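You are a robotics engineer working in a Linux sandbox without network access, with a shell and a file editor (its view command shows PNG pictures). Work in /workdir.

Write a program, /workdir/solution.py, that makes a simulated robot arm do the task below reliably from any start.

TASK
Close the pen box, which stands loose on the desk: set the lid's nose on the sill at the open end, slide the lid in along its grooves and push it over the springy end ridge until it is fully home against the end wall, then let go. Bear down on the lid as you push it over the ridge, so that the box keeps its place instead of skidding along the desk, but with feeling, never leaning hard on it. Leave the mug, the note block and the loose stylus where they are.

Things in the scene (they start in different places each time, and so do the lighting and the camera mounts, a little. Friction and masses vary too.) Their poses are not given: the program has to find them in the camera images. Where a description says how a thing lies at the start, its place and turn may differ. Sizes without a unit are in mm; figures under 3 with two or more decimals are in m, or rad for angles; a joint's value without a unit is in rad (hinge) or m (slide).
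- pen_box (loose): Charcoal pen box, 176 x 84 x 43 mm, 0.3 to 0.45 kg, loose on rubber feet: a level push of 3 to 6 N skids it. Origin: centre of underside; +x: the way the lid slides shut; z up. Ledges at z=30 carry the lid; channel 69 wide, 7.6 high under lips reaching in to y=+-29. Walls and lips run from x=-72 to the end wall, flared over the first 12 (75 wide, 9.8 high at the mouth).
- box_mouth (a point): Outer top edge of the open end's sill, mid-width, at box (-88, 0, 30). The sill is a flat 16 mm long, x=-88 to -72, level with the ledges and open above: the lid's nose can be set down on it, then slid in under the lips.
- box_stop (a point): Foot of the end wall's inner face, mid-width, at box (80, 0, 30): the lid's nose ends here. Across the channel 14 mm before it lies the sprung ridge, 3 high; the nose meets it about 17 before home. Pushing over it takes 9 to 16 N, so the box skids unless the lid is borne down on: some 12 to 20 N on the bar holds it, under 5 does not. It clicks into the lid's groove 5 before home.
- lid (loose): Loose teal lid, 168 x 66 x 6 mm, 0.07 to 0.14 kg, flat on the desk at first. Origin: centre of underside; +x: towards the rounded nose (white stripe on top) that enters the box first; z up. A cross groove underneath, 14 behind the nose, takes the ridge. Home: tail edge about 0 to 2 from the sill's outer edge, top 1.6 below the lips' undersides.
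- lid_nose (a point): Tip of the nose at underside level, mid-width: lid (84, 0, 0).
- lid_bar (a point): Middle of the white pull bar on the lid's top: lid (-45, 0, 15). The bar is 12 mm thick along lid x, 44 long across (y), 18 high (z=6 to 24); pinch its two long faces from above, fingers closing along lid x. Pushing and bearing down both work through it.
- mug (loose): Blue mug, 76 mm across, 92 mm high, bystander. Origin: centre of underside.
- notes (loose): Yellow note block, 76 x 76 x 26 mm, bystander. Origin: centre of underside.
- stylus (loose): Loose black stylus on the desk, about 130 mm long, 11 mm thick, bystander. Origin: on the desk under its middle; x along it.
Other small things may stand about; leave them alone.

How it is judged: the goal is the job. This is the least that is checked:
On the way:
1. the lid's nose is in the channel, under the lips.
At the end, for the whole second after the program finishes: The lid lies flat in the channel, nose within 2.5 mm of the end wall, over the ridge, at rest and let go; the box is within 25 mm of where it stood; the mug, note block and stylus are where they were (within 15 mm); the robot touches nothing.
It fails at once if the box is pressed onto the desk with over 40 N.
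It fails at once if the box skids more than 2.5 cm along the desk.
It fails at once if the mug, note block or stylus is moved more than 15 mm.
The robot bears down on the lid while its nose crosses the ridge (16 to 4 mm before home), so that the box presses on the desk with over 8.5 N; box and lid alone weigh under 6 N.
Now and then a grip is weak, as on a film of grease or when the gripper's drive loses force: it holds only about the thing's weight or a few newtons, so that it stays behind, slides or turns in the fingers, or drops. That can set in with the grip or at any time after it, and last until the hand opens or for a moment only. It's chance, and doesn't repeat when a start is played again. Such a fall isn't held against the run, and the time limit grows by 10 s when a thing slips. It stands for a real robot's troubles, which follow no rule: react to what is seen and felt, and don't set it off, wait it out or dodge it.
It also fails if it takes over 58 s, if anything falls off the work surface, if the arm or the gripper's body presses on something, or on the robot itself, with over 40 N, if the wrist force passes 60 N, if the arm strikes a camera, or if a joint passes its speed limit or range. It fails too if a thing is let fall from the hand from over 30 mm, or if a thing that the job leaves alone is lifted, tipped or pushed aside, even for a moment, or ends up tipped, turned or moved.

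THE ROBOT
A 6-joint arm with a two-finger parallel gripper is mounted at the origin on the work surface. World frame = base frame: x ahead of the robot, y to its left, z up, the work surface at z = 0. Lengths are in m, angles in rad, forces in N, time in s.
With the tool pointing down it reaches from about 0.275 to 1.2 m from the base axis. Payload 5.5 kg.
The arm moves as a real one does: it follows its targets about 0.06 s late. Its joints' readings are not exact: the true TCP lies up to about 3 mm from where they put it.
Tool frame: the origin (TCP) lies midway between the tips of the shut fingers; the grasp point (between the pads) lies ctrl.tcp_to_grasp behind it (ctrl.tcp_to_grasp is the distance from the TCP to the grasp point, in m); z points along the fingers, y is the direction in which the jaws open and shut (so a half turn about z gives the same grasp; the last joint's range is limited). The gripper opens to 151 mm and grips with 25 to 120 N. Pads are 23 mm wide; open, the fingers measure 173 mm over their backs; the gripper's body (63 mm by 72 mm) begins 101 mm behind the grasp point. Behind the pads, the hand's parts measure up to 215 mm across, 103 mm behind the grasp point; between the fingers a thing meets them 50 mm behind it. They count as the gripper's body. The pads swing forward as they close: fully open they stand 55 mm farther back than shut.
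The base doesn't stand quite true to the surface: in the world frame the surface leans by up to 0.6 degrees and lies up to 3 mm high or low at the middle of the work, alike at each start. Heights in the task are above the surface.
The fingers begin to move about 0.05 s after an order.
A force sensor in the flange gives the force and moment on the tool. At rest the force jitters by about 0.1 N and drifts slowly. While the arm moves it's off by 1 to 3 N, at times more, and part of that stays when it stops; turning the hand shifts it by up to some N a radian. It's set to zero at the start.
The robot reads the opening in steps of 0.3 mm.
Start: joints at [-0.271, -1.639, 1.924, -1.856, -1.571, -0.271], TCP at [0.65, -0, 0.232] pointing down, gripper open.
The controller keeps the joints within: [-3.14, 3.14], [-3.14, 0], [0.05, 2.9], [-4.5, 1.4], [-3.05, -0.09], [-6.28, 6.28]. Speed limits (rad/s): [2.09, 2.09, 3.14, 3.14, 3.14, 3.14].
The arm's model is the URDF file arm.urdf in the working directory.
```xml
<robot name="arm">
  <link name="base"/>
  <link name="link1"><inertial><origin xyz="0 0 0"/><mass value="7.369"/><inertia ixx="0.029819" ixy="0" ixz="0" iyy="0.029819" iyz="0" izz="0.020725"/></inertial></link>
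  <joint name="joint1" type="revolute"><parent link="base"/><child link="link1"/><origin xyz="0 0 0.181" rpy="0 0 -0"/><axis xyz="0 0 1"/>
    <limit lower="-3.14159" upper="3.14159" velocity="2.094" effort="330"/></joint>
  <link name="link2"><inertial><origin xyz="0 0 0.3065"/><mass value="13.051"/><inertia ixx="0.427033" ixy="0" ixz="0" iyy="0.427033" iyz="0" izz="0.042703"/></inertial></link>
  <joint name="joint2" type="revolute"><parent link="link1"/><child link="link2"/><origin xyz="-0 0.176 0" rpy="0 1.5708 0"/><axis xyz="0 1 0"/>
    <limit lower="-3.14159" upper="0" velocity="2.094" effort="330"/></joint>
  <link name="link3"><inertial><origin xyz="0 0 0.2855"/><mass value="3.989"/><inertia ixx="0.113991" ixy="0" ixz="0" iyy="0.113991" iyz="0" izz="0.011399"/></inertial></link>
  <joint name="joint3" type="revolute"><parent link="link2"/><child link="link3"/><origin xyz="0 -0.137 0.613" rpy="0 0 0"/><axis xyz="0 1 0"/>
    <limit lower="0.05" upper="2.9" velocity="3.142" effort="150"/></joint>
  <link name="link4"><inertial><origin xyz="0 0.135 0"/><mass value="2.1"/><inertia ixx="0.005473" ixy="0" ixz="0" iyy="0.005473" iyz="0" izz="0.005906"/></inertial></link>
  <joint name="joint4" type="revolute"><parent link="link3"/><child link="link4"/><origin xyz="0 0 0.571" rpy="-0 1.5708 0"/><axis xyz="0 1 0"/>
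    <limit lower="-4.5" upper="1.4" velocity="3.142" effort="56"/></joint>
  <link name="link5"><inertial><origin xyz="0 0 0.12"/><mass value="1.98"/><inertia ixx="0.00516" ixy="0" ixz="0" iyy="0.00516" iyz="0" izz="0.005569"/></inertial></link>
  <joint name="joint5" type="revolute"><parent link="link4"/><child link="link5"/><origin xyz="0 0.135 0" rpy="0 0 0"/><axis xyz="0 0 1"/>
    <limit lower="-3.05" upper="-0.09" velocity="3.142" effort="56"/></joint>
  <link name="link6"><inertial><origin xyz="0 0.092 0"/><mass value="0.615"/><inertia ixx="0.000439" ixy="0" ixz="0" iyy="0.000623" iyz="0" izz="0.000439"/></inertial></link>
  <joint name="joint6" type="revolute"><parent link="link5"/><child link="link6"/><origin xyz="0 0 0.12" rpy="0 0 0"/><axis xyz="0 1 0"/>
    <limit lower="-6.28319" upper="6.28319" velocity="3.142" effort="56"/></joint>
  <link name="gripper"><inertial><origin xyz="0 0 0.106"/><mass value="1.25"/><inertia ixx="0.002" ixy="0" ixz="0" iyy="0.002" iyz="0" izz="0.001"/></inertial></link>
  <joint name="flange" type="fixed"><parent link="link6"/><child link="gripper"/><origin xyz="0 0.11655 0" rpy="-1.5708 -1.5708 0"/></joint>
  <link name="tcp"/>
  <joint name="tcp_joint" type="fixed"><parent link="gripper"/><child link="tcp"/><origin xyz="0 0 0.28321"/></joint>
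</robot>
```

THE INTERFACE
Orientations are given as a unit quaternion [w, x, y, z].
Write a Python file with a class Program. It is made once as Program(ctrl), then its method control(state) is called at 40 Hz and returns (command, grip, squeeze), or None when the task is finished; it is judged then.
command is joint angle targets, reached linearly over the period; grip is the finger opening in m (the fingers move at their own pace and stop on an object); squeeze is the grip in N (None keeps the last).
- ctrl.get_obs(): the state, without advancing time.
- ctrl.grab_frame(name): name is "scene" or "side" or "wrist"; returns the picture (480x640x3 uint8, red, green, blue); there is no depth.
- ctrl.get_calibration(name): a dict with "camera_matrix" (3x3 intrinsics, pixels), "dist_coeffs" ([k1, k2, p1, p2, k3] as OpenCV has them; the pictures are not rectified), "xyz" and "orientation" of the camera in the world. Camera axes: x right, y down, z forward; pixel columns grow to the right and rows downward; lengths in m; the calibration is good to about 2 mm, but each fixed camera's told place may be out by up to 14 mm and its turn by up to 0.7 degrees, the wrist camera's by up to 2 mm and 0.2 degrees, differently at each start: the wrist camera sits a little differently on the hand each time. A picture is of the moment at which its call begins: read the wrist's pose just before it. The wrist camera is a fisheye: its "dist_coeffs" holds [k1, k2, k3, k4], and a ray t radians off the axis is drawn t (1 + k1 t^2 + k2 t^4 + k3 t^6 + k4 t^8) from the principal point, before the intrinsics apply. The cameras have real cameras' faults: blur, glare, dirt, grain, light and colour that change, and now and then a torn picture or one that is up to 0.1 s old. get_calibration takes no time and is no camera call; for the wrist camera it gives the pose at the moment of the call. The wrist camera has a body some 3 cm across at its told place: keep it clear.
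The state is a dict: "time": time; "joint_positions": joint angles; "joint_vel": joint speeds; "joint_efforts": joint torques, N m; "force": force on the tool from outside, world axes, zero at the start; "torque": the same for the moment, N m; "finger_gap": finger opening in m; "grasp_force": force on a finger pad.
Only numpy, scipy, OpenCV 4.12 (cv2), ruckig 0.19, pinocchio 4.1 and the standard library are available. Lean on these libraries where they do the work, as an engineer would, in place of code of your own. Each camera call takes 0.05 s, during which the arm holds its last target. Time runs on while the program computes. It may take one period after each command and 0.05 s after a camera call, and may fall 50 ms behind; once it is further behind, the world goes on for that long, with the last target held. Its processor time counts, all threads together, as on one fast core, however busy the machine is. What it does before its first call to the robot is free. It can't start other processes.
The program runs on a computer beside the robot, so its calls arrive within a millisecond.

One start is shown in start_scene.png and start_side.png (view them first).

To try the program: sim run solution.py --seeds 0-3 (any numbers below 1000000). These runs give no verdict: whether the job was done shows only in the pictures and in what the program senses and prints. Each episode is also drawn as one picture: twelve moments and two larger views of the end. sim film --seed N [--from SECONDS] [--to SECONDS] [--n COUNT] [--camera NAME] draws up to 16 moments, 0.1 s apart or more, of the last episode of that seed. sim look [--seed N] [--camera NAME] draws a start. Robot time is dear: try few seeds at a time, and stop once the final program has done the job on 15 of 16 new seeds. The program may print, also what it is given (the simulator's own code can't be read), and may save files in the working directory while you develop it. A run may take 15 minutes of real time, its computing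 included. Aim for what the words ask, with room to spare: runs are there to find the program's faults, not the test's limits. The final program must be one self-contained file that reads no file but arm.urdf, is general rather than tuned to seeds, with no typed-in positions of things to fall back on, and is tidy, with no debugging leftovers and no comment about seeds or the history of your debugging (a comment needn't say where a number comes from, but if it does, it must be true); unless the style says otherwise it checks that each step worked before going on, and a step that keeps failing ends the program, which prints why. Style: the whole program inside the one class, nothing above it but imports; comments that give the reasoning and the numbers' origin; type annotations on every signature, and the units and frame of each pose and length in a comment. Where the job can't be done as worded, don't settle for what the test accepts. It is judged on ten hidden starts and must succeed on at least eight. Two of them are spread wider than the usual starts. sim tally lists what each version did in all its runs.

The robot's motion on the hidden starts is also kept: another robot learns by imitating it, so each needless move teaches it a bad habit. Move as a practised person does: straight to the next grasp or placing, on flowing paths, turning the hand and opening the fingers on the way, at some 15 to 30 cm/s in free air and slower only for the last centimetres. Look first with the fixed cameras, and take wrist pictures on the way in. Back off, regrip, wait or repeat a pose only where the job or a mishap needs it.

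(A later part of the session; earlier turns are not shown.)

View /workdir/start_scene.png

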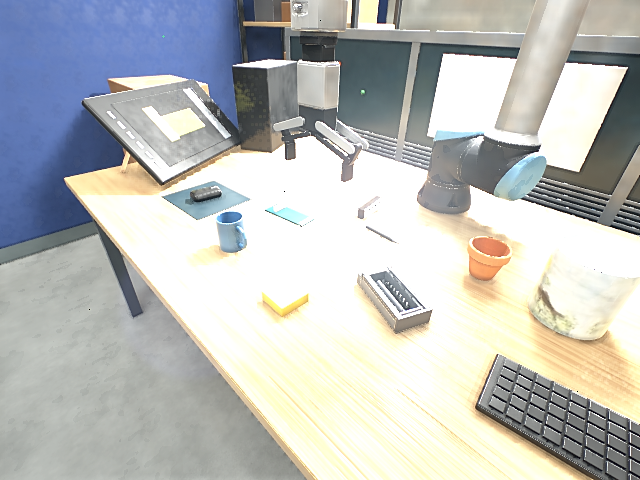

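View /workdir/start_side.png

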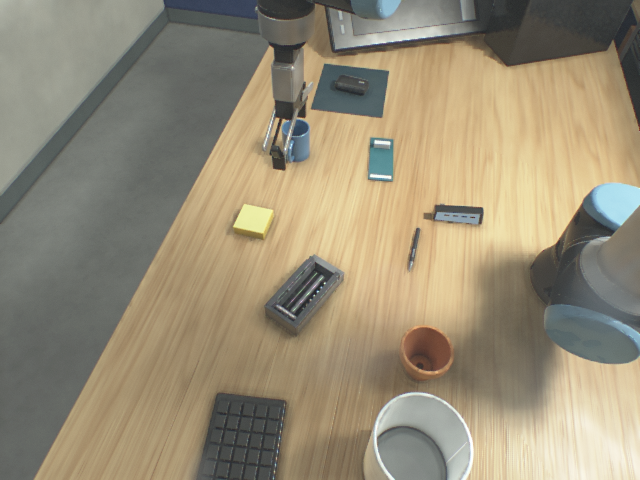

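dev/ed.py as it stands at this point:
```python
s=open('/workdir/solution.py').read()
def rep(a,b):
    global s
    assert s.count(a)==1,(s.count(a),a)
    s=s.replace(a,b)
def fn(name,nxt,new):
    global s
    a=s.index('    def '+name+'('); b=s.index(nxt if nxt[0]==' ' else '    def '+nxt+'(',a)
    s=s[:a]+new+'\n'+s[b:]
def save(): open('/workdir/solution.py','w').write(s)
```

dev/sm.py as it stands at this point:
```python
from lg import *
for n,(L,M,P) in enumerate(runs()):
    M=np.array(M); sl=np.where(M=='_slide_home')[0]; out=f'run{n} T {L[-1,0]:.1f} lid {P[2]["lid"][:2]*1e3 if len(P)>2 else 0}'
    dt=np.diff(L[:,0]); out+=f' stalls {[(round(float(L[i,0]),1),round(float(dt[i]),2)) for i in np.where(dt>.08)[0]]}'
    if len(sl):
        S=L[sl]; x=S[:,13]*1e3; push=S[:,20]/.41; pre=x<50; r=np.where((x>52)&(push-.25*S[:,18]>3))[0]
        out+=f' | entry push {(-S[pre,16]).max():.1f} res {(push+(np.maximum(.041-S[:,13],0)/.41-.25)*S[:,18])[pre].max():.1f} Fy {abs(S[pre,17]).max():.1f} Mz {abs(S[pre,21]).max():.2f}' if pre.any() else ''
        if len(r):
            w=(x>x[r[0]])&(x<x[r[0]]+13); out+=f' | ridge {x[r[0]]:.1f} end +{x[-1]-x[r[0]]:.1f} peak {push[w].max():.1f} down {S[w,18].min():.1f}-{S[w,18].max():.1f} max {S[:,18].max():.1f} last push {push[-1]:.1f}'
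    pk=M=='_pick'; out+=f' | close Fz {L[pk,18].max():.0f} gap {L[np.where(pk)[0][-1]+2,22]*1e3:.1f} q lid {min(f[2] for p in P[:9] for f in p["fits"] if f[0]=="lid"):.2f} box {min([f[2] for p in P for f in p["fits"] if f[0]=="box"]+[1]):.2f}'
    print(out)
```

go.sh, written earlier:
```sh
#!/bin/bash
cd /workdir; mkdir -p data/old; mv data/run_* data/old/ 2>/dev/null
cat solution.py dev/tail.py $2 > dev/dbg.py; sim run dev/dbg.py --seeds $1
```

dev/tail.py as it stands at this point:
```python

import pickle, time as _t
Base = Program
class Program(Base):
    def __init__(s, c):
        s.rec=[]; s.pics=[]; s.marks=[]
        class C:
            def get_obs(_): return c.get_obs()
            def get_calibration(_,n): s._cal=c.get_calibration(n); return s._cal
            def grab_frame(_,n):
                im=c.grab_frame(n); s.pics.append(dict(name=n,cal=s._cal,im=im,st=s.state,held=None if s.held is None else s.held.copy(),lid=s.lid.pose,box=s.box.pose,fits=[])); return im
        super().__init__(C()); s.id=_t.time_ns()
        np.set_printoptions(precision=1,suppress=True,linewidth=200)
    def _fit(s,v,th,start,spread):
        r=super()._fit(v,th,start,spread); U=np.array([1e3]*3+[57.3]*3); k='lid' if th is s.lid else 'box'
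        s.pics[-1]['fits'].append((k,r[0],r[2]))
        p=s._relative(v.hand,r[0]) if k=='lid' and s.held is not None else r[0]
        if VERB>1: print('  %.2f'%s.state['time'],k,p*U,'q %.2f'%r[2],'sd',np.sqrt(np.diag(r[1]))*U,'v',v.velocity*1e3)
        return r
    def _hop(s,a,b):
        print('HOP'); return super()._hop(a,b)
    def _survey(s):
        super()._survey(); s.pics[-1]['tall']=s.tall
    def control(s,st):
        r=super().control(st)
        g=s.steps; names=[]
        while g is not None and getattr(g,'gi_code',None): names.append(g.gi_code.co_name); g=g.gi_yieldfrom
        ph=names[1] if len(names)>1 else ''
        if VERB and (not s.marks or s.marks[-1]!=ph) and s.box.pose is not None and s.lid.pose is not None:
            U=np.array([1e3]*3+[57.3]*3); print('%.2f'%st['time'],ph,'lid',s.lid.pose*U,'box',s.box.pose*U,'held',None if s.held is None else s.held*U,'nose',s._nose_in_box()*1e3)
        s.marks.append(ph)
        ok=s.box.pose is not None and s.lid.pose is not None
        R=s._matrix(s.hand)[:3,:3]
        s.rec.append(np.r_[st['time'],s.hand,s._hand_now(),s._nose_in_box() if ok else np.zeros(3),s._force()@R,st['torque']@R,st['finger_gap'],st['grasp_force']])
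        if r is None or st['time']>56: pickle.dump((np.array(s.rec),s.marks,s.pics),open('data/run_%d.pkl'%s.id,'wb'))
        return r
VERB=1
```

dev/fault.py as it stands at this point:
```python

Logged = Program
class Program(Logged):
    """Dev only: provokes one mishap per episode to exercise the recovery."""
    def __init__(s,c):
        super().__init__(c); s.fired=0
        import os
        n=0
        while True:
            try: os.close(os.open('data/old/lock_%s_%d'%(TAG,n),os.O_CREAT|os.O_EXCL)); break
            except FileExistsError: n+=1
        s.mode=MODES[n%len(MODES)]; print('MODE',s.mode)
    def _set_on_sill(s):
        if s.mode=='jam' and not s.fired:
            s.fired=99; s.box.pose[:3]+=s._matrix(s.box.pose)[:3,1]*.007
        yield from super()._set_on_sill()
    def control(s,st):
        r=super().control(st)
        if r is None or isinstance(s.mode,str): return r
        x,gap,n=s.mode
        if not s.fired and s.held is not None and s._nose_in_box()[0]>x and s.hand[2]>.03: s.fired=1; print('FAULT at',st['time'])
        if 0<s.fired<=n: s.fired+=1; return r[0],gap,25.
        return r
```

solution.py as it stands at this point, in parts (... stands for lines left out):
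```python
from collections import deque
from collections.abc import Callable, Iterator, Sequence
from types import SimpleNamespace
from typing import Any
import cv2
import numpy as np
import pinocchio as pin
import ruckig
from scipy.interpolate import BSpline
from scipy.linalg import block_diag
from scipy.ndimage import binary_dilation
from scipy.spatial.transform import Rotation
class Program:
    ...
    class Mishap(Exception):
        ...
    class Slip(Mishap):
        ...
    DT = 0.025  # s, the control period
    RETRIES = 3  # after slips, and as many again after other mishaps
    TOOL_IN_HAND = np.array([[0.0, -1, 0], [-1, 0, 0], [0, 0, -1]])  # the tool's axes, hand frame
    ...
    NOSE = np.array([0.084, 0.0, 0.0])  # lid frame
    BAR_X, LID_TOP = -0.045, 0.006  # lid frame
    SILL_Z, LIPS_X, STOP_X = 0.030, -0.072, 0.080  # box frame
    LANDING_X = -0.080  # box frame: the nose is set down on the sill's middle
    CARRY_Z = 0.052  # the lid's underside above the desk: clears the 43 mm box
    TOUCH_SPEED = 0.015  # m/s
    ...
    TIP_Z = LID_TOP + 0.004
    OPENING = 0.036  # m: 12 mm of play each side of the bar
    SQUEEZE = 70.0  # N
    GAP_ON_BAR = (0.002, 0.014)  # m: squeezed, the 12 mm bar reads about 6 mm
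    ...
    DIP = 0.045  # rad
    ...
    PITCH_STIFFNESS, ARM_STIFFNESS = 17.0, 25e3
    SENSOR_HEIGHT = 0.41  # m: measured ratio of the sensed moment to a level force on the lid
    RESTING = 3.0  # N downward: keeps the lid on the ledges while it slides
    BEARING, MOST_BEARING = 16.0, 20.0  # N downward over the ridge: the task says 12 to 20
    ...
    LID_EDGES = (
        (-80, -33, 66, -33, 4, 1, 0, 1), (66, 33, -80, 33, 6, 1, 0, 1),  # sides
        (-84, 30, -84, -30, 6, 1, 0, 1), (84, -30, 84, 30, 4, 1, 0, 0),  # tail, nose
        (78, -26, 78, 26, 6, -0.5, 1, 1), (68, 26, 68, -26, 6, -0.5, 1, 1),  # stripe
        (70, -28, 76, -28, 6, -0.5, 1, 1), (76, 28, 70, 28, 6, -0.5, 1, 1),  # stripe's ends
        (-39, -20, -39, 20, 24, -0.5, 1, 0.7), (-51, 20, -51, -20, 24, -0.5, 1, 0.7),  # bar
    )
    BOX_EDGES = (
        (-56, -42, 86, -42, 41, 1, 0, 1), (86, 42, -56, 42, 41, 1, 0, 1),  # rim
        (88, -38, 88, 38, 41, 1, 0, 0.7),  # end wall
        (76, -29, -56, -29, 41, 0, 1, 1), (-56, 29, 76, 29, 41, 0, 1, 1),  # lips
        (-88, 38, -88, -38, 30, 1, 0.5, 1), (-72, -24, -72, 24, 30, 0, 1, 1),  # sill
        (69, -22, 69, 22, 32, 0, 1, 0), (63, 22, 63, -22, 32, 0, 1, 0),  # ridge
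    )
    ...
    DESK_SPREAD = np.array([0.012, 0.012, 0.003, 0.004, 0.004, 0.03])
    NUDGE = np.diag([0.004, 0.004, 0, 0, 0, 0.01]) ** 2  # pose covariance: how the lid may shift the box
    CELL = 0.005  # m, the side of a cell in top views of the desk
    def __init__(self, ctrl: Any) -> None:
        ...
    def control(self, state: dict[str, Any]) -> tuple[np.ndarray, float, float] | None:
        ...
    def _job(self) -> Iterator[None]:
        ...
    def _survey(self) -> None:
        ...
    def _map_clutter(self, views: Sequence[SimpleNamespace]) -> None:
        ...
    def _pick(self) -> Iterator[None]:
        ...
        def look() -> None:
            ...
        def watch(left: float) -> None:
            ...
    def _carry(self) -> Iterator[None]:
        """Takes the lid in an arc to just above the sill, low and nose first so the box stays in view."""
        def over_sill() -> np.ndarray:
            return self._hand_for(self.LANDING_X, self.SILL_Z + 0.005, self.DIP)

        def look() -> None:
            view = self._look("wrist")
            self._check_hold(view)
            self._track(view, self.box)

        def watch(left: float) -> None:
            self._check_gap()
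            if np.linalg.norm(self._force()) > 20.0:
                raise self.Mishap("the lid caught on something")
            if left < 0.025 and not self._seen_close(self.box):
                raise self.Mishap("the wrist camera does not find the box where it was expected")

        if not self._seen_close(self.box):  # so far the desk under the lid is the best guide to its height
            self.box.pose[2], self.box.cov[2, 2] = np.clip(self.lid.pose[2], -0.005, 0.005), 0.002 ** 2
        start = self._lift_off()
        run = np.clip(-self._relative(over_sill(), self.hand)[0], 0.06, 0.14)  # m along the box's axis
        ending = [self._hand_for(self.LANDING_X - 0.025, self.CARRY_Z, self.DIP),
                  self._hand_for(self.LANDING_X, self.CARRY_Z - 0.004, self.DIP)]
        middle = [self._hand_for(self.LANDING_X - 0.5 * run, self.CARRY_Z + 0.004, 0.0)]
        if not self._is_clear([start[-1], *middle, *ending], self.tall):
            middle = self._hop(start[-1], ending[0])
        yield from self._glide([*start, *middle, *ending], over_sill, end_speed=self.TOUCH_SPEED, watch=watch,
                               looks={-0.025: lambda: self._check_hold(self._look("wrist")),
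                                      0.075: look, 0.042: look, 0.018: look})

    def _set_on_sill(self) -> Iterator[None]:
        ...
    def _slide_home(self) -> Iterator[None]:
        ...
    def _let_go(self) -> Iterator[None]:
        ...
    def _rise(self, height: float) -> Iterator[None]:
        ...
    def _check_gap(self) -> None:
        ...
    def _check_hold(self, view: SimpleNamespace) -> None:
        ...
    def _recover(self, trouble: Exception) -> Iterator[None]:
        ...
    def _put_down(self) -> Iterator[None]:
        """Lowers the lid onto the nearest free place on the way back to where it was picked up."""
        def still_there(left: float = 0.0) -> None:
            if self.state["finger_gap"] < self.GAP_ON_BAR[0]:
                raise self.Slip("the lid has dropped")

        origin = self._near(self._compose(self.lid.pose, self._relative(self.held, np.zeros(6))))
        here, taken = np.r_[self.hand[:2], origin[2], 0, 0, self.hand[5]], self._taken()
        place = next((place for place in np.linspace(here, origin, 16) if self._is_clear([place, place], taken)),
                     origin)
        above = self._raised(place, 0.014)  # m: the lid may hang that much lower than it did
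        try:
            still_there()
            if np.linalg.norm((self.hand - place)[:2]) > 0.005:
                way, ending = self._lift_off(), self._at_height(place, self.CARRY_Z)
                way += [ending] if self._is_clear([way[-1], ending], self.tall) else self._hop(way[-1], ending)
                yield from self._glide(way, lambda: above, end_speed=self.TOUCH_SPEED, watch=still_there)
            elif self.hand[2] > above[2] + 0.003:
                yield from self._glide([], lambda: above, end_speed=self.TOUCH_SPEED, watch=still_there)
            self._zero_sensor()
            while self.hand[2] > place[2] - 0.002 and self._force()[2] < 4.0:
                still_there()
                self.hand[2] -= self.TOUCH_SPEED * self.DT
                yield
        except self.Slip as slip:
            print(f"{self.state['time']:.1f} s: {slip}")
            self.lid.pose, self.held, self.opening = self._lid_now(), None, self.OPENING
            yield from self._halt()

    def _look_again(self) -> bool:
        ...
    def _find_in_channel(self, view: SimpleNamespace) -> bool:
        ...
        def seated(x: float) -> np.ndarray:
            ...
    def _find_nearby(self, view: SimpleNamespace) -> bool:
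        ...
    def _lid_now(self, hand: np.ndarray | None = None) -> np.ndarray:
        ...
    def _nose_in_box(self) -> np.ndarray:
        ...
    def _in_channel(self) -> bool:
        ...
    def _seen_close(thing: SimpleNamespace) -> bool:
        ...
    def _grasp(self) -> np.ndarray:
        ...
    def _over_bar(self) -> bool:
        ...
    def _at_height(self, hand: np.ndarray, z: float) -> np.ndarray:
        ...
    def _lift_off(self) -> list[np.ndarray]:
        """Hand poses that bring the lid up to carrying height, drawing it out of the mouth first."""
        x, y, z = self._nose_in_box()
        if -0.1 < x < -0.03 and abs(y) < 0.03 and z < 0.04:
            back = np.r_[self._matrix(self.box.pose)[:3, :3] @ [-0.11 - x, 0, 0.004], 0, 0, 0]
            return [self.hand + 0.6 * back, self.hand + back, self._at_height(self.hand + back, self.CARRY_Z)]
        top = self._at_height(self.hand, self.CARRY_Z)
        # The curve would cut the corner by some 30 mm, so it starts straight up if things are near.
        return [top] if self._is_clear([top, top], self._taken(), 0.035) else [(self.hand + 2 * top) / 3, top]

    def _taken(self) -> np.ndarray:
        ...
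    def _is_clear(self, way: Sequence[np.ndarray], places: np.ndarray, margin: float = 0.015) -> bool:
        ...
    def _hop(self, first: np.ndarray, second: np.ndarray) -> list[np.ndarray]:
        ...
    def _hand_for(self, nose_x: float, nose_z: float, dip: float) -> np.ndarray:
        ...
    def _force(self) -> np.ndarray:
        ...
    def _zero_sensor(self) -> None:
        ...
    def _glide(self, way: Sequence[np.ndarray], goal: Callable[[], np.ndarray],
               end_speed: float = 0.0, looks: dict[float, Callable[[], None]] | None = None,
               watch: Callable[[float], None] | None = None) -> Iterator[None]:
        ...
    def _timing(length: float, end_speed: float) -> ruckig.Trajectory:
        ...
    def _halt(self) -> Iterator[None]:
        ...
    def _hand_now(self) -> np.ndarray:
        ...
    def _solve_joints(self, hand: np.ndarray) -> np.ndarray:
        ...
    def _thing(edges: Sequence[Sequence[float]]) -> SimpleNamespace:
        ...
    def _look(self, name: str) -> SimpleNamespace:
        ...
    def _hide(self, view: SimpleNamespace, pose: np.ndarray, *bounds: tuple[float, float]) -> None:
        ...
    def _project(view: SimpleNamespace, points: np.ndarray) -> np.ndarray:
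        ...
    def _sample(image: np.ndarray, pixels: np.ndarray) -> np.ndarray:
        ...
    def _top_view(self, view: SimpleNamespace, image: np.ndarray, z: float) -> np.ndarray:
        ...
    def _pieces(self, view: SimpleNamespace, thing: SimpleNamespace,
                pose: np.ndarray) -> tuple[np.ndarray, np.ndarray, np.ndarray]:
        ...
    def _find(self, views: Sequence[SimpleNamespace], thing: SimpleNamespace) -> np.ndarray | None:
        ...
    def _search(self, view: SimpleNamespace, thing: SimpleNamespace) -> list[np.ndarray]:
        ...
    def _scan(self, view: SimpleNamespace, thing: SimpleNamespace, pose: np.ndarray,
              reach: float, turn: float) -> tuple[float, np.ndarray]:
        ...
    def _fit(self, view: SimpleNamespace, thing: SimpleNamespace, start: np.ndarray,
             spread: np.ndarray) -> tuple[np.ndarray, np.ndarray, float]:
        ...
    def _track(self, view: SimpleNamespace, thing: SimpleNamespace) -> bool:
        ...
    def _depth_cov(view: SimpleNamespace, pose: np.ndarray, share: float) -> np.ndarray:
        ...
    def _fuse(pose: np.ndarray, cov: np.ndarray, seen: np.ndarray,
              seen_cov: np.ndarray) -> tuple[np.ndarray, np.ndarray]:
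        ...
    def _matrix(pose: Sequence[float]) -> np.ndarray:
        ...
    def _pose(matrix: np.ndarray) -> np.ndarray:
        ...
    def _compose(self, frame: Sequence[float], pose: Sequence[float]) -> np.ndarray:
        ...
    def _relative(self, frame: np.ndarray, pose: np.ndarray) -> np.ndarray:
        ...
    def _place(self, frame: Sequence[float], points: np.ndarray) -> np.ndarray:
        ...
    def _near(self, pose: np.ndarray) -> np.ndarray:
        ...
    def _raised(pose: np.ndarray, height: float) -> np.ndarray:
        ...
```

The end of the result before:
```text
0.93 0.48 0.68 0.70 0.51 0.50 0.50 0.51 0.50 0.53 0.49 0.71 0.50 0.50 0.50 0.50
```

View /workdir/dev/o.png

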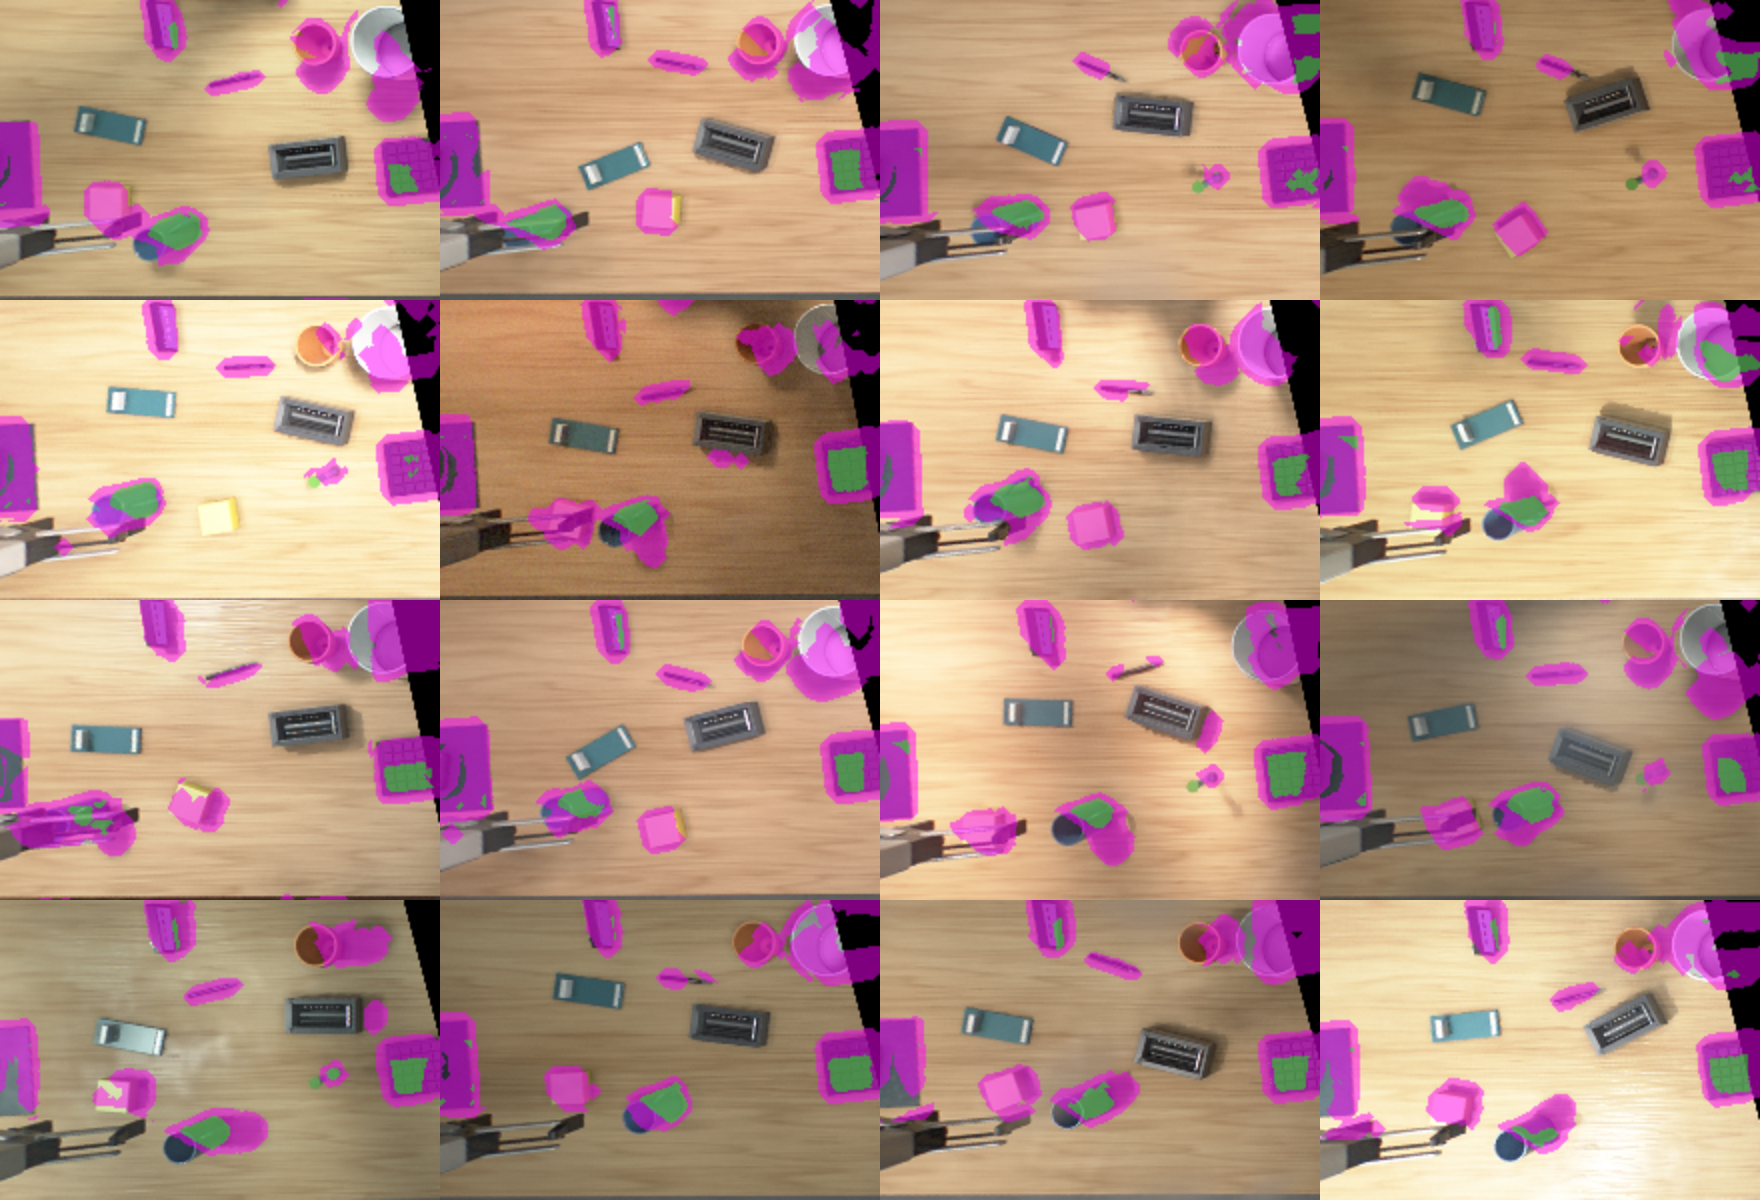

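```bash
cd /workdir/dev; python3 - <<'E'
from ed import *
fn('_is_clear','    def _hop(','''    def _room(self, hand: np.ndarray, places: np.ndarray) -> float:
        """The level distance (m) from the lid, held at this hand pose, to places (world x, y, m)."""
        lid = self._matrix(self._lid_now(hand))
        outside = np.maximum(abs((places - lid[:2, 3]) @ lid[:2, :2]) - [0.084, 0.033], 0)
        return float(np.linalg.norm(outside, axis=1).min(initial=1.0))
''')
fn('_hop','_hand_for','''    def _between(self, first: np.ndarray, way: list[np.ndarray], last: np.ndarray) -> list[np.ndarray]:
        """The hand poses in way; or, if they would take the lid from first to last close by
        something tall, poses that take it over anything as high as the 92 mm mug."""
        stops = [first, *way, last]
        room = [self._room(hand, self.tall) for a, b in zip(stops, stops[1:]) for hand in np.linspace(a, b, 6)]
        if min(room) >= min(0.03, room[0] - 0.003, room[-1] - 0.003) and min(room) > 0:
            return way
        up, down = self._at_height(first, 0.125), self._at_height(last, 0.125)
        return [up, 0.8 * up + 0.2 * down, 0.2 * up + 0.8 * down, down]
''')
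rep('''        middle = [self._hand_for(self.LANDING_X - 0.5 * run, self.CARRY_Z + 0.004, 0.0)]
        if not self._is_clear([start[-1], *middle, *ending], self.tall):
            middle = self._hop(start[-1], ending[0])
''','''        behind = self._hand_for(self.LANDING_X - 0.5 * run, self.CARRY_Z + 0.004, 0.0)
        middle = self._between(start[-1], [behind], ending[0])
''')
rep("self._is_clear([top, top], self._taken(), 0.035)","self._room(top, self._taken()) > 0.035")
rep('''np.linspace(here, origin, 16) if self._is_clear([place, place], taken)),
                     origin)''','''np.linspace(here, origin, 16) if self._room(place, taken) > 0.015), origin)''')
rep("way += [ending] if self._is_clear([way[-1], ending], self.tall) else self._hop(way[-1], ending)","way += [*self._between(way[-1], [], ending), ending]")
save()
t=open('tail.py').read()
t=t.replace("""    def _hop(s,a,b):
        print('HOP'); return super()._hop(a,b)""","""    def _between(s,a,w,b):
        r=super()._between(a,w,b)
        if r is not w: print('HOP')
        return r""")
open('tail.py','w').write(t)
t=open('fault.py').read()
t=t.replace("    def control","""    def _map_clutter(s,v):
        super()._map_clutter(v)
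        if s.mode=='hop': s.tall=np.r_[s.tall,[(s.lid.pose[:2]*.6+s.box.pose[:2]*.4)]]
    def control""")
open('fault.py','w').write(t)
E
(cat fault.py; echo "TAG='c'; MODES=[(-.15,.0108,25),(-.070,.02,12),(0.069,.014,6),'hop',(-.05,.02,12),(.0745,.014,6)]") > f.py; ./go.sh 12-17 dev/f.py | cut -c1-190; python3 sm.py
```

```text
seed 12: ran (14.4 s, 0.33 s of it while the program computed)
  peaks (forces smoothed over 0.04 s; joint_speed as a share of its limit): {'wrist_N': 24.2, 'joint_speed': 0.29}
  printed:
    MODE (0.069, 0.014, 6)
    0.00 _pick lid [ 538.8 -223.7    0.     0.     0.    79.5] box [490.  263.8   0.    0.    0.  448. ] held None nose [-402.4  -78.2    0. ]
    3.33 _carry lid [ 530.1 -227.6   -0.3    0.     0.    78.7] box [490.  263.8  -0.3   0.    0.  448. ] held [ 45.    0.  -10.4   0.    0.    0. ] nose [-407.   -71.2    0.3]
    5.58 _set_on_sill lid [ 530.1 -227.6   -0.3    0.     0.    78.7] box [482.7 258.4   1.1   0.   -0.  449.1] held [ 43.8  -0.2 -10.7   0.1   0.   -0. ] nose [-79.8   0.3  35.3]
    6.28 _slide_home lid [ 530.1 -227.6   -0.3    0.     0.    78.7] box [482.2 259.7  -0.5   0.   -0.  449.1] held [43.5 -0.8 -9.2  0.1  0.  -0. ] nose [-81.3  -1.1  28.2]
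    FAULT at 10.0
    10.1 s: the finger gap went from 6.2 to 8.6 mm
    10.07 _halt lid [ 530.1 -227.6   -0.3    0.     0.    78.7] box [482.2 259.7  -0.5   0.   -0.  449.1] held [43.5 -0.8 -9.2  0.1  0.  -0. ] nose [70.4 -1.1 28.7]
    10.12 _recover lid [482.4 247.3  28.   -0.   -0.   89.1] box [482.2 259.7  -0.5   0.   -0.  449.1] held None nose [71.6 -0.4 28.4]
    10.28 _pick lid [481.7 247.   29.2   0.   -0.   89. ] box [481.9 260.3  -0.8   0.   -0.  449.1] held None nose [70.7  0.  30. ]
    11.03 _slide_home lid [481.7 247.   29.2   0.   -0.   89. ] box [481.9 260.3  -0.8   0.   -0.  449.1] held [ 45.   -0.  -10.6   0.    0.    0. ] nose [70.9 -0.4 30.3]
    11.93 _let_go lid [482.3 256.4  29.2  -0.    0.   89. ] box [481.9 260.3  -0.8   0.   -0.  449.1] held None nose [80.1 -0.4 29.9]
    12.10 _rise lid [482.3 256.4  29.2  -0.    0.   89. ] box [481.9 260.3  -0.8   0.   -0.  449.1] held None nose [80.1 -0.4 29.9]
    The box is closed.
    13.05  lid [481.7 255.1  29.2   0.   -0.   89.1] box [481.8 259.7  -0.8   0.   -0.  449.1] held None nose [79.4 -0.  30. ]
seed 13: ran (17.22 s, 0.33 s of it while the program computed)
  peaks (forces smoothed over 0.04 s; joint_speed as a share of its limit): {'wrist_N': 21.74, 'joint_speed': 0.33}
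  printed:
    MODE (-0.07, 0.02, 12)
    0.00 _pick lid [ 425.  -172.5    0.     0.     0.    79.5] box [508.8 183.8   0.    0.    0.  442.5] held None nose [-280.2   32.1    0. ]
    3.40 _carry lid [ 427.7 -175.    -1.4    0.     0.    81.3] box [508.8 183.8  -1.4   0.    0.  442.5] held [ 45.    0.  -10.4   0.    0.    0. ] nose [-282.6   31.4    0.2]
    5.20 _set_on_sill lid [ 427.7 -175.    -1.4    0.     0.    81.3] box [512.2 180.6  -1.    0.   -0.  443.1] held [ 42.7   0.  -11.1   0.   -0.    0. ] nose [-79.8   0.3  35.2]
    5.83 _slide_home lid [ 427.7 -175.    -1.4    0.     0.    81.3] box [512.  181.4  -2.    0.   -0.  443.1] held [ 42.5  -0.3 -10.3   0.   -0.    0. ] nose [-80.9  -0.7  28.1]
    FAULT at 6.3
    6.4 s: the finger gap went from 6.2 to 8.6 mm
    6.38 _halt lid [ 427.7 -175.    -1.4    0.     0.    81.3] box [512.  181.4  -2.    0.   -0.  443.1] held [ 42.5  -0.3 -10.3   0.   -0.    0. ] nose [-67.6  -0.1  27.9]
    6.42 _recover lid [ 427.7 -175.    -1.4    0.     0.    81.3] box [512.  181.4  -2.    0.   -0.  443.1] held [ 42.5  -0.3 -10.3   0.   -0.    0. ] nose [-66.3  -0.1  27.9]
    6.8 s: the lid has dropped
    6.97 _pick lid [493.6  32.6  14.2   1.3 -11.6  82.9] box [512.  181.4  -2.    0.   -0.  443.1] held None nose [-67.6   0.1  33.1]
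    8.40 _carry lid [493.6  32.9  14.6   1.4 -11.6  83. ] box [512.  181.4  -2.    0.   -0.  443.1] held [ 45.   -0.  -10.5   0.    0.    0. ] nose [-67.3  -0.1  33.7]
    9.78 _set_on_sill lid [493.6  32.9  14.6   1.4 -11.6  83. ] box [512.2 181.6  -1.8   0.   -0.  442.8] held [ 42.7  -0.3 -11.5  -0.1   0.   -0. ] nose [-79.9   0.3  35.2]
    10.35 _slide_home lid [493.6  32.9  14.6   1.4 -11.6  83. ] box [512.1 181.9  -2.    0.   -0.  442.8] held [ 42.6  -0.4 -11.1  -0.1   0.   -0. ] nose [-80.3  -0.3  27.7]
    14.75 _let_go lid [512.4 176.2  26.5  -0.1   0.   82.8] box [512.1 181.9  -2.    0.   -0.  442.8] held None nose [78.4 -1.1 28.5]
    14.93 _rise lid [512.4 176.2  26.5  -0.1   0.   82.8] box [512.1 181.9  -2.    0.   -0.  442.8] held None nose [78.4 -1.1 28.5]
    The box is closed.
    15.88  lid [511.1 176.2  28.1   0.   -0.   82.9] box [511.7 180.8  -1.9   0.   -0.  442.9] held None nose [79.4 -0.  30. ]
seed 14: ran (13.55 s, 0.33 s of it while the program computed)
  peaks (forces smoothed over 0.04 s; joint_speed as a share of its limit): {'wrist_N': 19.39, 'joint_speed': 0.22}
  printed:
    MODE hop
    0.00 _pick lid [ 513.8 -182.5    0.     0.     0.    95.5] box [508.8 221.3   0.    0.    0.  478. ] held None nose [-281.2  153.     0. ]
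    HOP
    3.20 _carry lid [ 499.2 -190.2   -0.6    0.     0.    95.2] box [508.8 221.3  -0.6   0.    0.  478. ] held [ 45.    0.  -10.3   0.    0.    0. ] nose [-281.9  168.8    0.3]
    5.85 _set_on_sill lid [ 499.2 -190.2   -0.6    0.     0.    95.2] box [500.4 215.2   2.1   0.   -0.  476.3] held [ 43.1  -0.1 -11.    0.1  -0.    0.1] nose [-79.9  -0.2  35.2]
    6.60 _slide_home lid [ 499.2 -190.2   -0.6    0.     0.    95.2] box [499.  216.2  -0.1   0.   -0.  476.3] held [42.8 -0.8 -9.2  0.1 -0.   0.1] nose [-81.9  -1.8  28.2]
    11.07 _let_go lid [502.6 211.8  28.3  -0.1   0.1 116.3] box [499.  216.2  -0.1   0.   -0.  476.3] held None nose [78.4 -1.3 28.2]
    11.25 _rise lid [502.6 211.8  28.3  -0.1   0.1 116.3] box [499.  216.2  -0.1   0.   -0.  476.3] held None nose [78.4 -1.3 28.2]
    The box is closed.
    12.20  lid [502.  211.8  30.7   0.   -0.  116.3] box [500.2 215.5   0.7   0.   -0.  476.3] held None nose [80. -0. 30.]
seed 15: ran (18.05 s, 0.33 s of it while the program computed)
  peaks (forces smoothed over 0.04 s; joint_speed as a share of its limit): {'wrist_N': 23.57, 'joint_speed': 0.28}
  printed:
    MODE (-0.15, 0.0108, 25)
    0.00 _pick lid [ 518.8 -260.     0.     0.     0.    79.5] box [585. 190.   0.   0.   0. 436.] held None nose [-368.8  -39.4    0. ]
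    3.45 _carry lid [ 517.5 -269.6    0.2    0.    -0.    79.7] box [585.  190.    0.2   0.    0.  436. ] held [ 45.   -0.  -10.4   0.    0.    0. ] nose [-378.7  -40.6    0.3]
    3.6 s: the finger gap went from 6.2 to 10.6 mm
    3.58 _halt lid [ 517.5 -269.6    0.2    0.    -0.    79.7] box [585.  190.    0.2   0.    0.  436. ] held [ 45.   -0.  -10.4   0.    0.    0. ] nose [-378.6  -40.5    0.4]
    3.62 _recover lid [ 517.5 -269.6    0.2    0.    -0.    79.7] box [585.  190.    0.2   0.    0.  436. ] held [ 45.   -0.  -10.4   0.    0.    0. ] nose [-378.4  -40.2    0.7]
    3.98 _pick lid [ 517.9 -268.9    0.1    0.    -0.    79.9] box [585.  190.    0.2   0.    0.  436. ] held None nose [-377.7  -40.3   -0.1]
    4.67 _carry lid [ 517.9 -268.9    0.1    0.    -0.    79.9] box [585.  190.    0.1   0.    0.  436. ] held [ 45.   -0.  -10.4   0.    0.    0. ] nose [-377.9  -40.6    0.3]
    FAULT at 6.125
    6.2 s: the finger gap went from 6.2 to 8.6 mm
    6.20 _halt lid [ 517.9 -268.9    0.1    0.    -0.    79.9] box [583.7 188.5   1.7   0.    0.  434.6] held [ 45.5  -0.4 -10.4   0.   -0.    0. ] nose [-124.7   -4.2   52.1]
    6.33 _recover lid [ 517.9 -268.9    0.1    0.    -0.    79.9] box [583.7 188.5   1.7   0.    0.  434.6] held [ 45.5  -0.4 -10.4   0.   -0.    0. ] nose [-111.3   -1.8   51.7]
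    8.43 _pick lid [535.    0.3  -0.7   0.   -0.   75.3] box [583.7 188.5   1.7   0.    0.  434.6] held None nose [-110.4   -2.1   -2.4]
    9.07 _carry lid [535.    0.3  -0.7   0.   -0.   75.3] box [583.7 188.5   1.7   0.    0.  434.6] held [ 45.   -0.  -10.4   0.    0.    0. ] nose [-110.5   -2.5   -2.1]
    10.28 _set_on_sill lid [535.    0.3  -0.7   0.   -0.   75.3] box [583.  181.2   3.9   0.   -0.  435.2] held [ 45.4  -0.3 -10.8   0.1  -0.1   0.1] nose [-80.    0.2  35.1]
    11.10 _slide_home lid [535.    0.3  -0.7   0.   -0.   75.3] box [582.6 183.1   1.6   0.   -0.  435.2] held [44.9 -1.2 -8.5  0.1 -0.1  0.1] nose [-82.2  -1.9  28.1]
    15.57 _let_go lid [582.6 178.   30.6  -0.1   0.   75.1] box [582.6 183.1   1.6   0.   -0.  435.2] held None nose [79.1 -1.2 29. ]
    15.75 _rise lid [582.6 178.   30.6  -0.1   0.   75.1] box [582.6 183.1   1.6   0.   -0.  435.2] held None nose [79.1 -1.2 29. ]
    The box is closed.
    16.70  lid [583.2 177.8  32.8   0.1   0.   75.5] box [584.3 182.2   2.8   0.1   0.  435.5] held None nose [79.5 -0.  30. ]
seed 16: ran (19.62 s, 0.5 s of it while the program computed)
  peaks (forces smoothed over 0.04 s; joint_speed as a share of its limit): {'wrist_N': 20.94, 'joint_speed': 0.28}
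  printed:
    MODE (-0.05, 0.02, 12)
    0.00 _pick lid [ 587.5 -320.     0.     0.     0.   110.5] box [562.5 127.5   0.    0.    0.  446. ] held None nose [-368.2  -21.4    0. ]
    3.75 _carry lid [ 569.9 -308.6   -0.5   -0.     0.   110.4] box [562.5 127.5  -0.5   0.    0.  446. ] held [ 45.   -0.  -10.3   0.    0.    0. ] nose [-358.3   -3.5    0.3]
    5.85 _set_on_sill lid [ 569.9 -308.6   -0.5   -0.     0.   110.4] box [546.3 121.3   1.4   0.   -0.  446.3] held [ 44.   -0.4 -10.4   0.    0.   -0. ] nose [-79.8   0.2  35.1]
    6.60 _slide_home lid [ 569.9 -308.6   -0.5   -0.     0.   110.4] box [545.7 122.7  -0.4   0.   -0.  446.3] held [43.7 -1.1 -8.7  0.   0.  -0. ] nose [-81.6  -1.4  28. ]
    FAULT at 7.75
    7.8 s: the finger gap went from 6.2 to 8.9 mm
    7.83 _halt lid [ 569.9 -308.6   -0.5   -0.     0.   110.4] box [545.7 122.7  -0.4   0.   -0.  446.3] held [43.7 -1.1 -8.7  0.   0.  -0. ] nose [-45.8  -0.2  27.8]
    7.90 _recover lid [ 569.9 -308.6   -0.5   -0.     0.   110.4] box [545.7 122.7  -0.4   0.   -0.  446.3] held [43.7 -1.1 -8.7  0.   0.  -0. ] nose [-42.7   0.   27.6]
    10.00 _pick lid [545.3 -83.8  -0.7  -0.    0.   92.3] box [545.7 122.7  -0.4   0.   -0.  446.3] held None nose [-122.5   -4.3   -0.2]
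    10.80 _carry lid [545.3 -83.8  -0.7  -0.    0.   92.3] box [545.7 122.7  -0.4   0.   -0.  446.3] held [ 45.    0.  -10.3   0.    0.    0. ] nose [-122.8   -4.8    0.2]
    12.07 _set_on_sill lid [545.3 -83.8  -0.7  -0.    0.   92.3] box [546.3 123.1   1.2   0.   -0.1 446. ] held [ 43.8  -0.6 -11.1   0.    0.   -0. ] nose [-79.7   0.4  35.3]
    12.78 _slide_home lid [545.3 -83.8  -0.7  -0.    0.   92.3] box [546.  123.9   0.    0.   -0.1 446. ] held [43.5 -1.2 -9.7  0.   0.  -0. ] nose [-81.   -0.9  27.8]
    17.15 _let_go lid [546.7 117.2  29.1  -0.1   0.   86. ] box [546.  123.9   0.    0.   -0.1 446. ] held None nose [77.4 -1.3 28.9]
    17.32 _rise lid [546.7 117.2  29.1  -0.1   0.   86. ] box [546.  123.9   0.    0.   -0.1 446. ] held None nose [77.4 -1.3 28.9]
    The box is closed.
    18.27  lid [545.2 117.6  30.1   0.   -0.1  86.2] box [545.6 122.5   0.1   0.   -0.1 446.2] held None nose [79.1 -0.  30. ]
seed 17: ran (17.2 s, 0.3 s of it while the program computed)
  peaks (forces smoothed over 0.04 s; joint_speed as a share of its limit): {'wrist_N': 25.13, 'joint_speed': 0.24}
  printed:
    MODE (0.0745, 0.014, 6)
    0.00 _pick lid [ 495.  -293.7    0.     0.     0.    89. ] box [603.8 126.3   0.    0.    0.  455.5] held None nose [-324.2  139.     0. ]
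    3.55 _carry lid [ 486.9 -288.6   -0.4    0.     0.    88.8] box [603.8 126.3  -0.4   0.    0.  455.5] held [ 45.    0.  -10.3   0.    0.    0. ] nose [-318.8  146.     0.3]
    5.67 _set_on_sill lid [ 486.9 -288.6   -0.4    0.     0.    88.8] box [601.8 127.4  -0.1  -0.   -0.  455.5] held [ 44.2  -0.5 -10.4  -0.    0.    0. ] nose [-79.8   0.2  35.2]
    6.25 _slide_home lid [ 486.9 -288.6   -0.4    0.     0.    88.8] box [601.6 127.9  -0.6  -0.   -0.  455.5] held [44.  -0.7 -9.8 -0.   0.   0. ] nose [-80.6  -0.4  28.2]
    FAULT at 10.4
    10.5 s: the finger gap went from 6.2 to 8.6 mm
    10.47 _halt lid [ 486.9 -288.6   -0.4    0.     0.    88.8] box [601.6 127.9  -0.6  -0.   -0.  455.5] held [44.  -0.7 -9.8 -0.   0.   0. ] nose [76.4 -1.4 28.3]
    10.53 _recover lid [602.6 121.8  27.2  -0.1   0.   95.5] box [601.6 127.9  -0.6  -0.   -0.  455.5] held None nose [77.9 -0.5 27.8]
    10.68 _pick lid [602.2 118.6  28.1  -0.   -0.   95.4] box [600.2 139.8  -1.9  -0.   -0.  455.4] held None nose [62.7  0.  30. ]
    11.50 _slide_home lid [602.2 118.6  28.1  -0.   -0.   95.4] box [600.2 139.8  -1.9  -0.   -0.  455.4] held [ 45.    0.  -10.4   0.    0.    0. ] nose [62.7 -0.4 30.3]
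    13.4 s: no click and end wall were felt
    13.43 _halt lid [602.2 118.6  28.1  -0.   -0.   95.4] box [600.2 139.8  -1.9  -0.   -0.  455.4] held [ 45.    0.  -10.4   0.    0.    0. ] nose [89.3 -1.6 30.3]
    13.47 _recover lid [601.1 146.   28.5  -0.2  -0.   95.4] box [600.2 139.8  -1.9  -0.   -0.  455.4] held None nose [90.1 -1.5 30.4]
    13.65 _pick lid [599.7 147.   27.7  -0.   -0.   95.3] box [599.4 151.   -2.3  -0.   -0.  455.3] held None nose [80.1 -0.  30. ]
    14.28 _slide_home lid [599.7 147.   27.7  -0.   -0.   95.3] box [599.4 151.   -2.3  -0.   -0.  455.3] held [ 45.    0.  -10.3   0.    0.    0. ] nose [80.1 -0.6 30.5]
    14.72 _let_go lid [600.6 150.2  28.   -0.1   0.1  95.3] box [599.4 151.   -2.3  -0.   -0.  455.3] held None nose [83.1 -1.2 30.1]
    14.90 _rise lid [600.6 150.2  28.   -0.1   0.1  95.3] box [599.4 151.   -2.3  -0.   -0.  455.3] held None nose [83.1 -1.2 30.1]
    The box is closed.
    15.85  lid [599.6 150.8  27.8  -0.   -0.   95.3] box [599.2 154.4  -2.2  -0.   -0.  455.3] held None nose [80.4  0.  30. ]
seed 12 drawn, picture: /workdir/pics/film_45_12.png
seed 13 drawn, picture: /workdir/pics/film_45_13.png
seed 14 drawn, picture: /workdir/pics/film_45_14.png
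seed 15 drawn, picture: /workdir/pics/film_45_15.png
seed 16 drawn, picture: /workdir/pics/film_45_16.png
seed 17 drawn, picture: /workdir/pics/film_45_17.png
6 run
run0 T 16.7 lid [ 518.75 -260.  ] stalls [(0.0, 0.45)] | entry push 3.5 res 0.4 Fy 2.0 Mz 0.10 | ridge 62.6 end +16.4 peak 14.3 down 13.1-19.0 max 19.0 last push 7.3 | close Fz 17 gap 5.5 q lid 0.71 box 0.71
run1 T 15.9 lid [ 425.  -172.5] stalls [(0.0, 0.45)] | entry push 3.1 res 1.0 Fy 1.2 Mz 0.04 | ridge 61.9 end +16.5 peak 13.9 down 13.8-19.7 max 19.7 last push 8.1 | close Fz 17 gap 5.8 q lid 1.00 box 0.93
run2 T 13.1 lid [ 538.75 -223.75] stalls [(0.0, 0.45)] | entry push 2.2 res 0.3 Fy 1.2 Mz 0.05 | ridge 62.0 end +17.9 peak 14.6 down 5.6-22.9 max 22.9 last push 5.4 | close Fz 15 gap 5.5 q lid 0.92 box 0.77
run3 T 12.2 lid [ 513.75 -182.5 ] stalls [(0.0, 0.45)] | entry push 1.6 res 0.1 Fy 1.7 Mz 0.04 | ridge 61.7 end +16.5 peak 12.2 down 12.9-20.7 max 20.7 last push 5.9 | close Fz 14 gap 5.8 q lid 1.00 box 0.67
run4 T 18.3 lid [ 587.5 -320. ] stalls [(0.0, 0.62)] | entry push 2.6 res 0.2 Fy 1.3 Mz 0.03 | ridge 60.9 end +16.4 peak 13.1 down 15.7-18.2 max 18.2 last push 7.3 | close Fz 14 gap 5.8 q lid 0.88 box 0.90
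run5 T 15.8 lid [ 495.   -293.75] stalls [(0.0, 0.42)] | entry push 2.6 res 0.2 Fy 3.0 Mz 0.07 | ridge 63.0 end +19.8 peak 13.7 down 9.6-20.2 max 20.2 last push 12.1 | close Fz 14 gap 5.8 q lid 0.96 box 0.91
```

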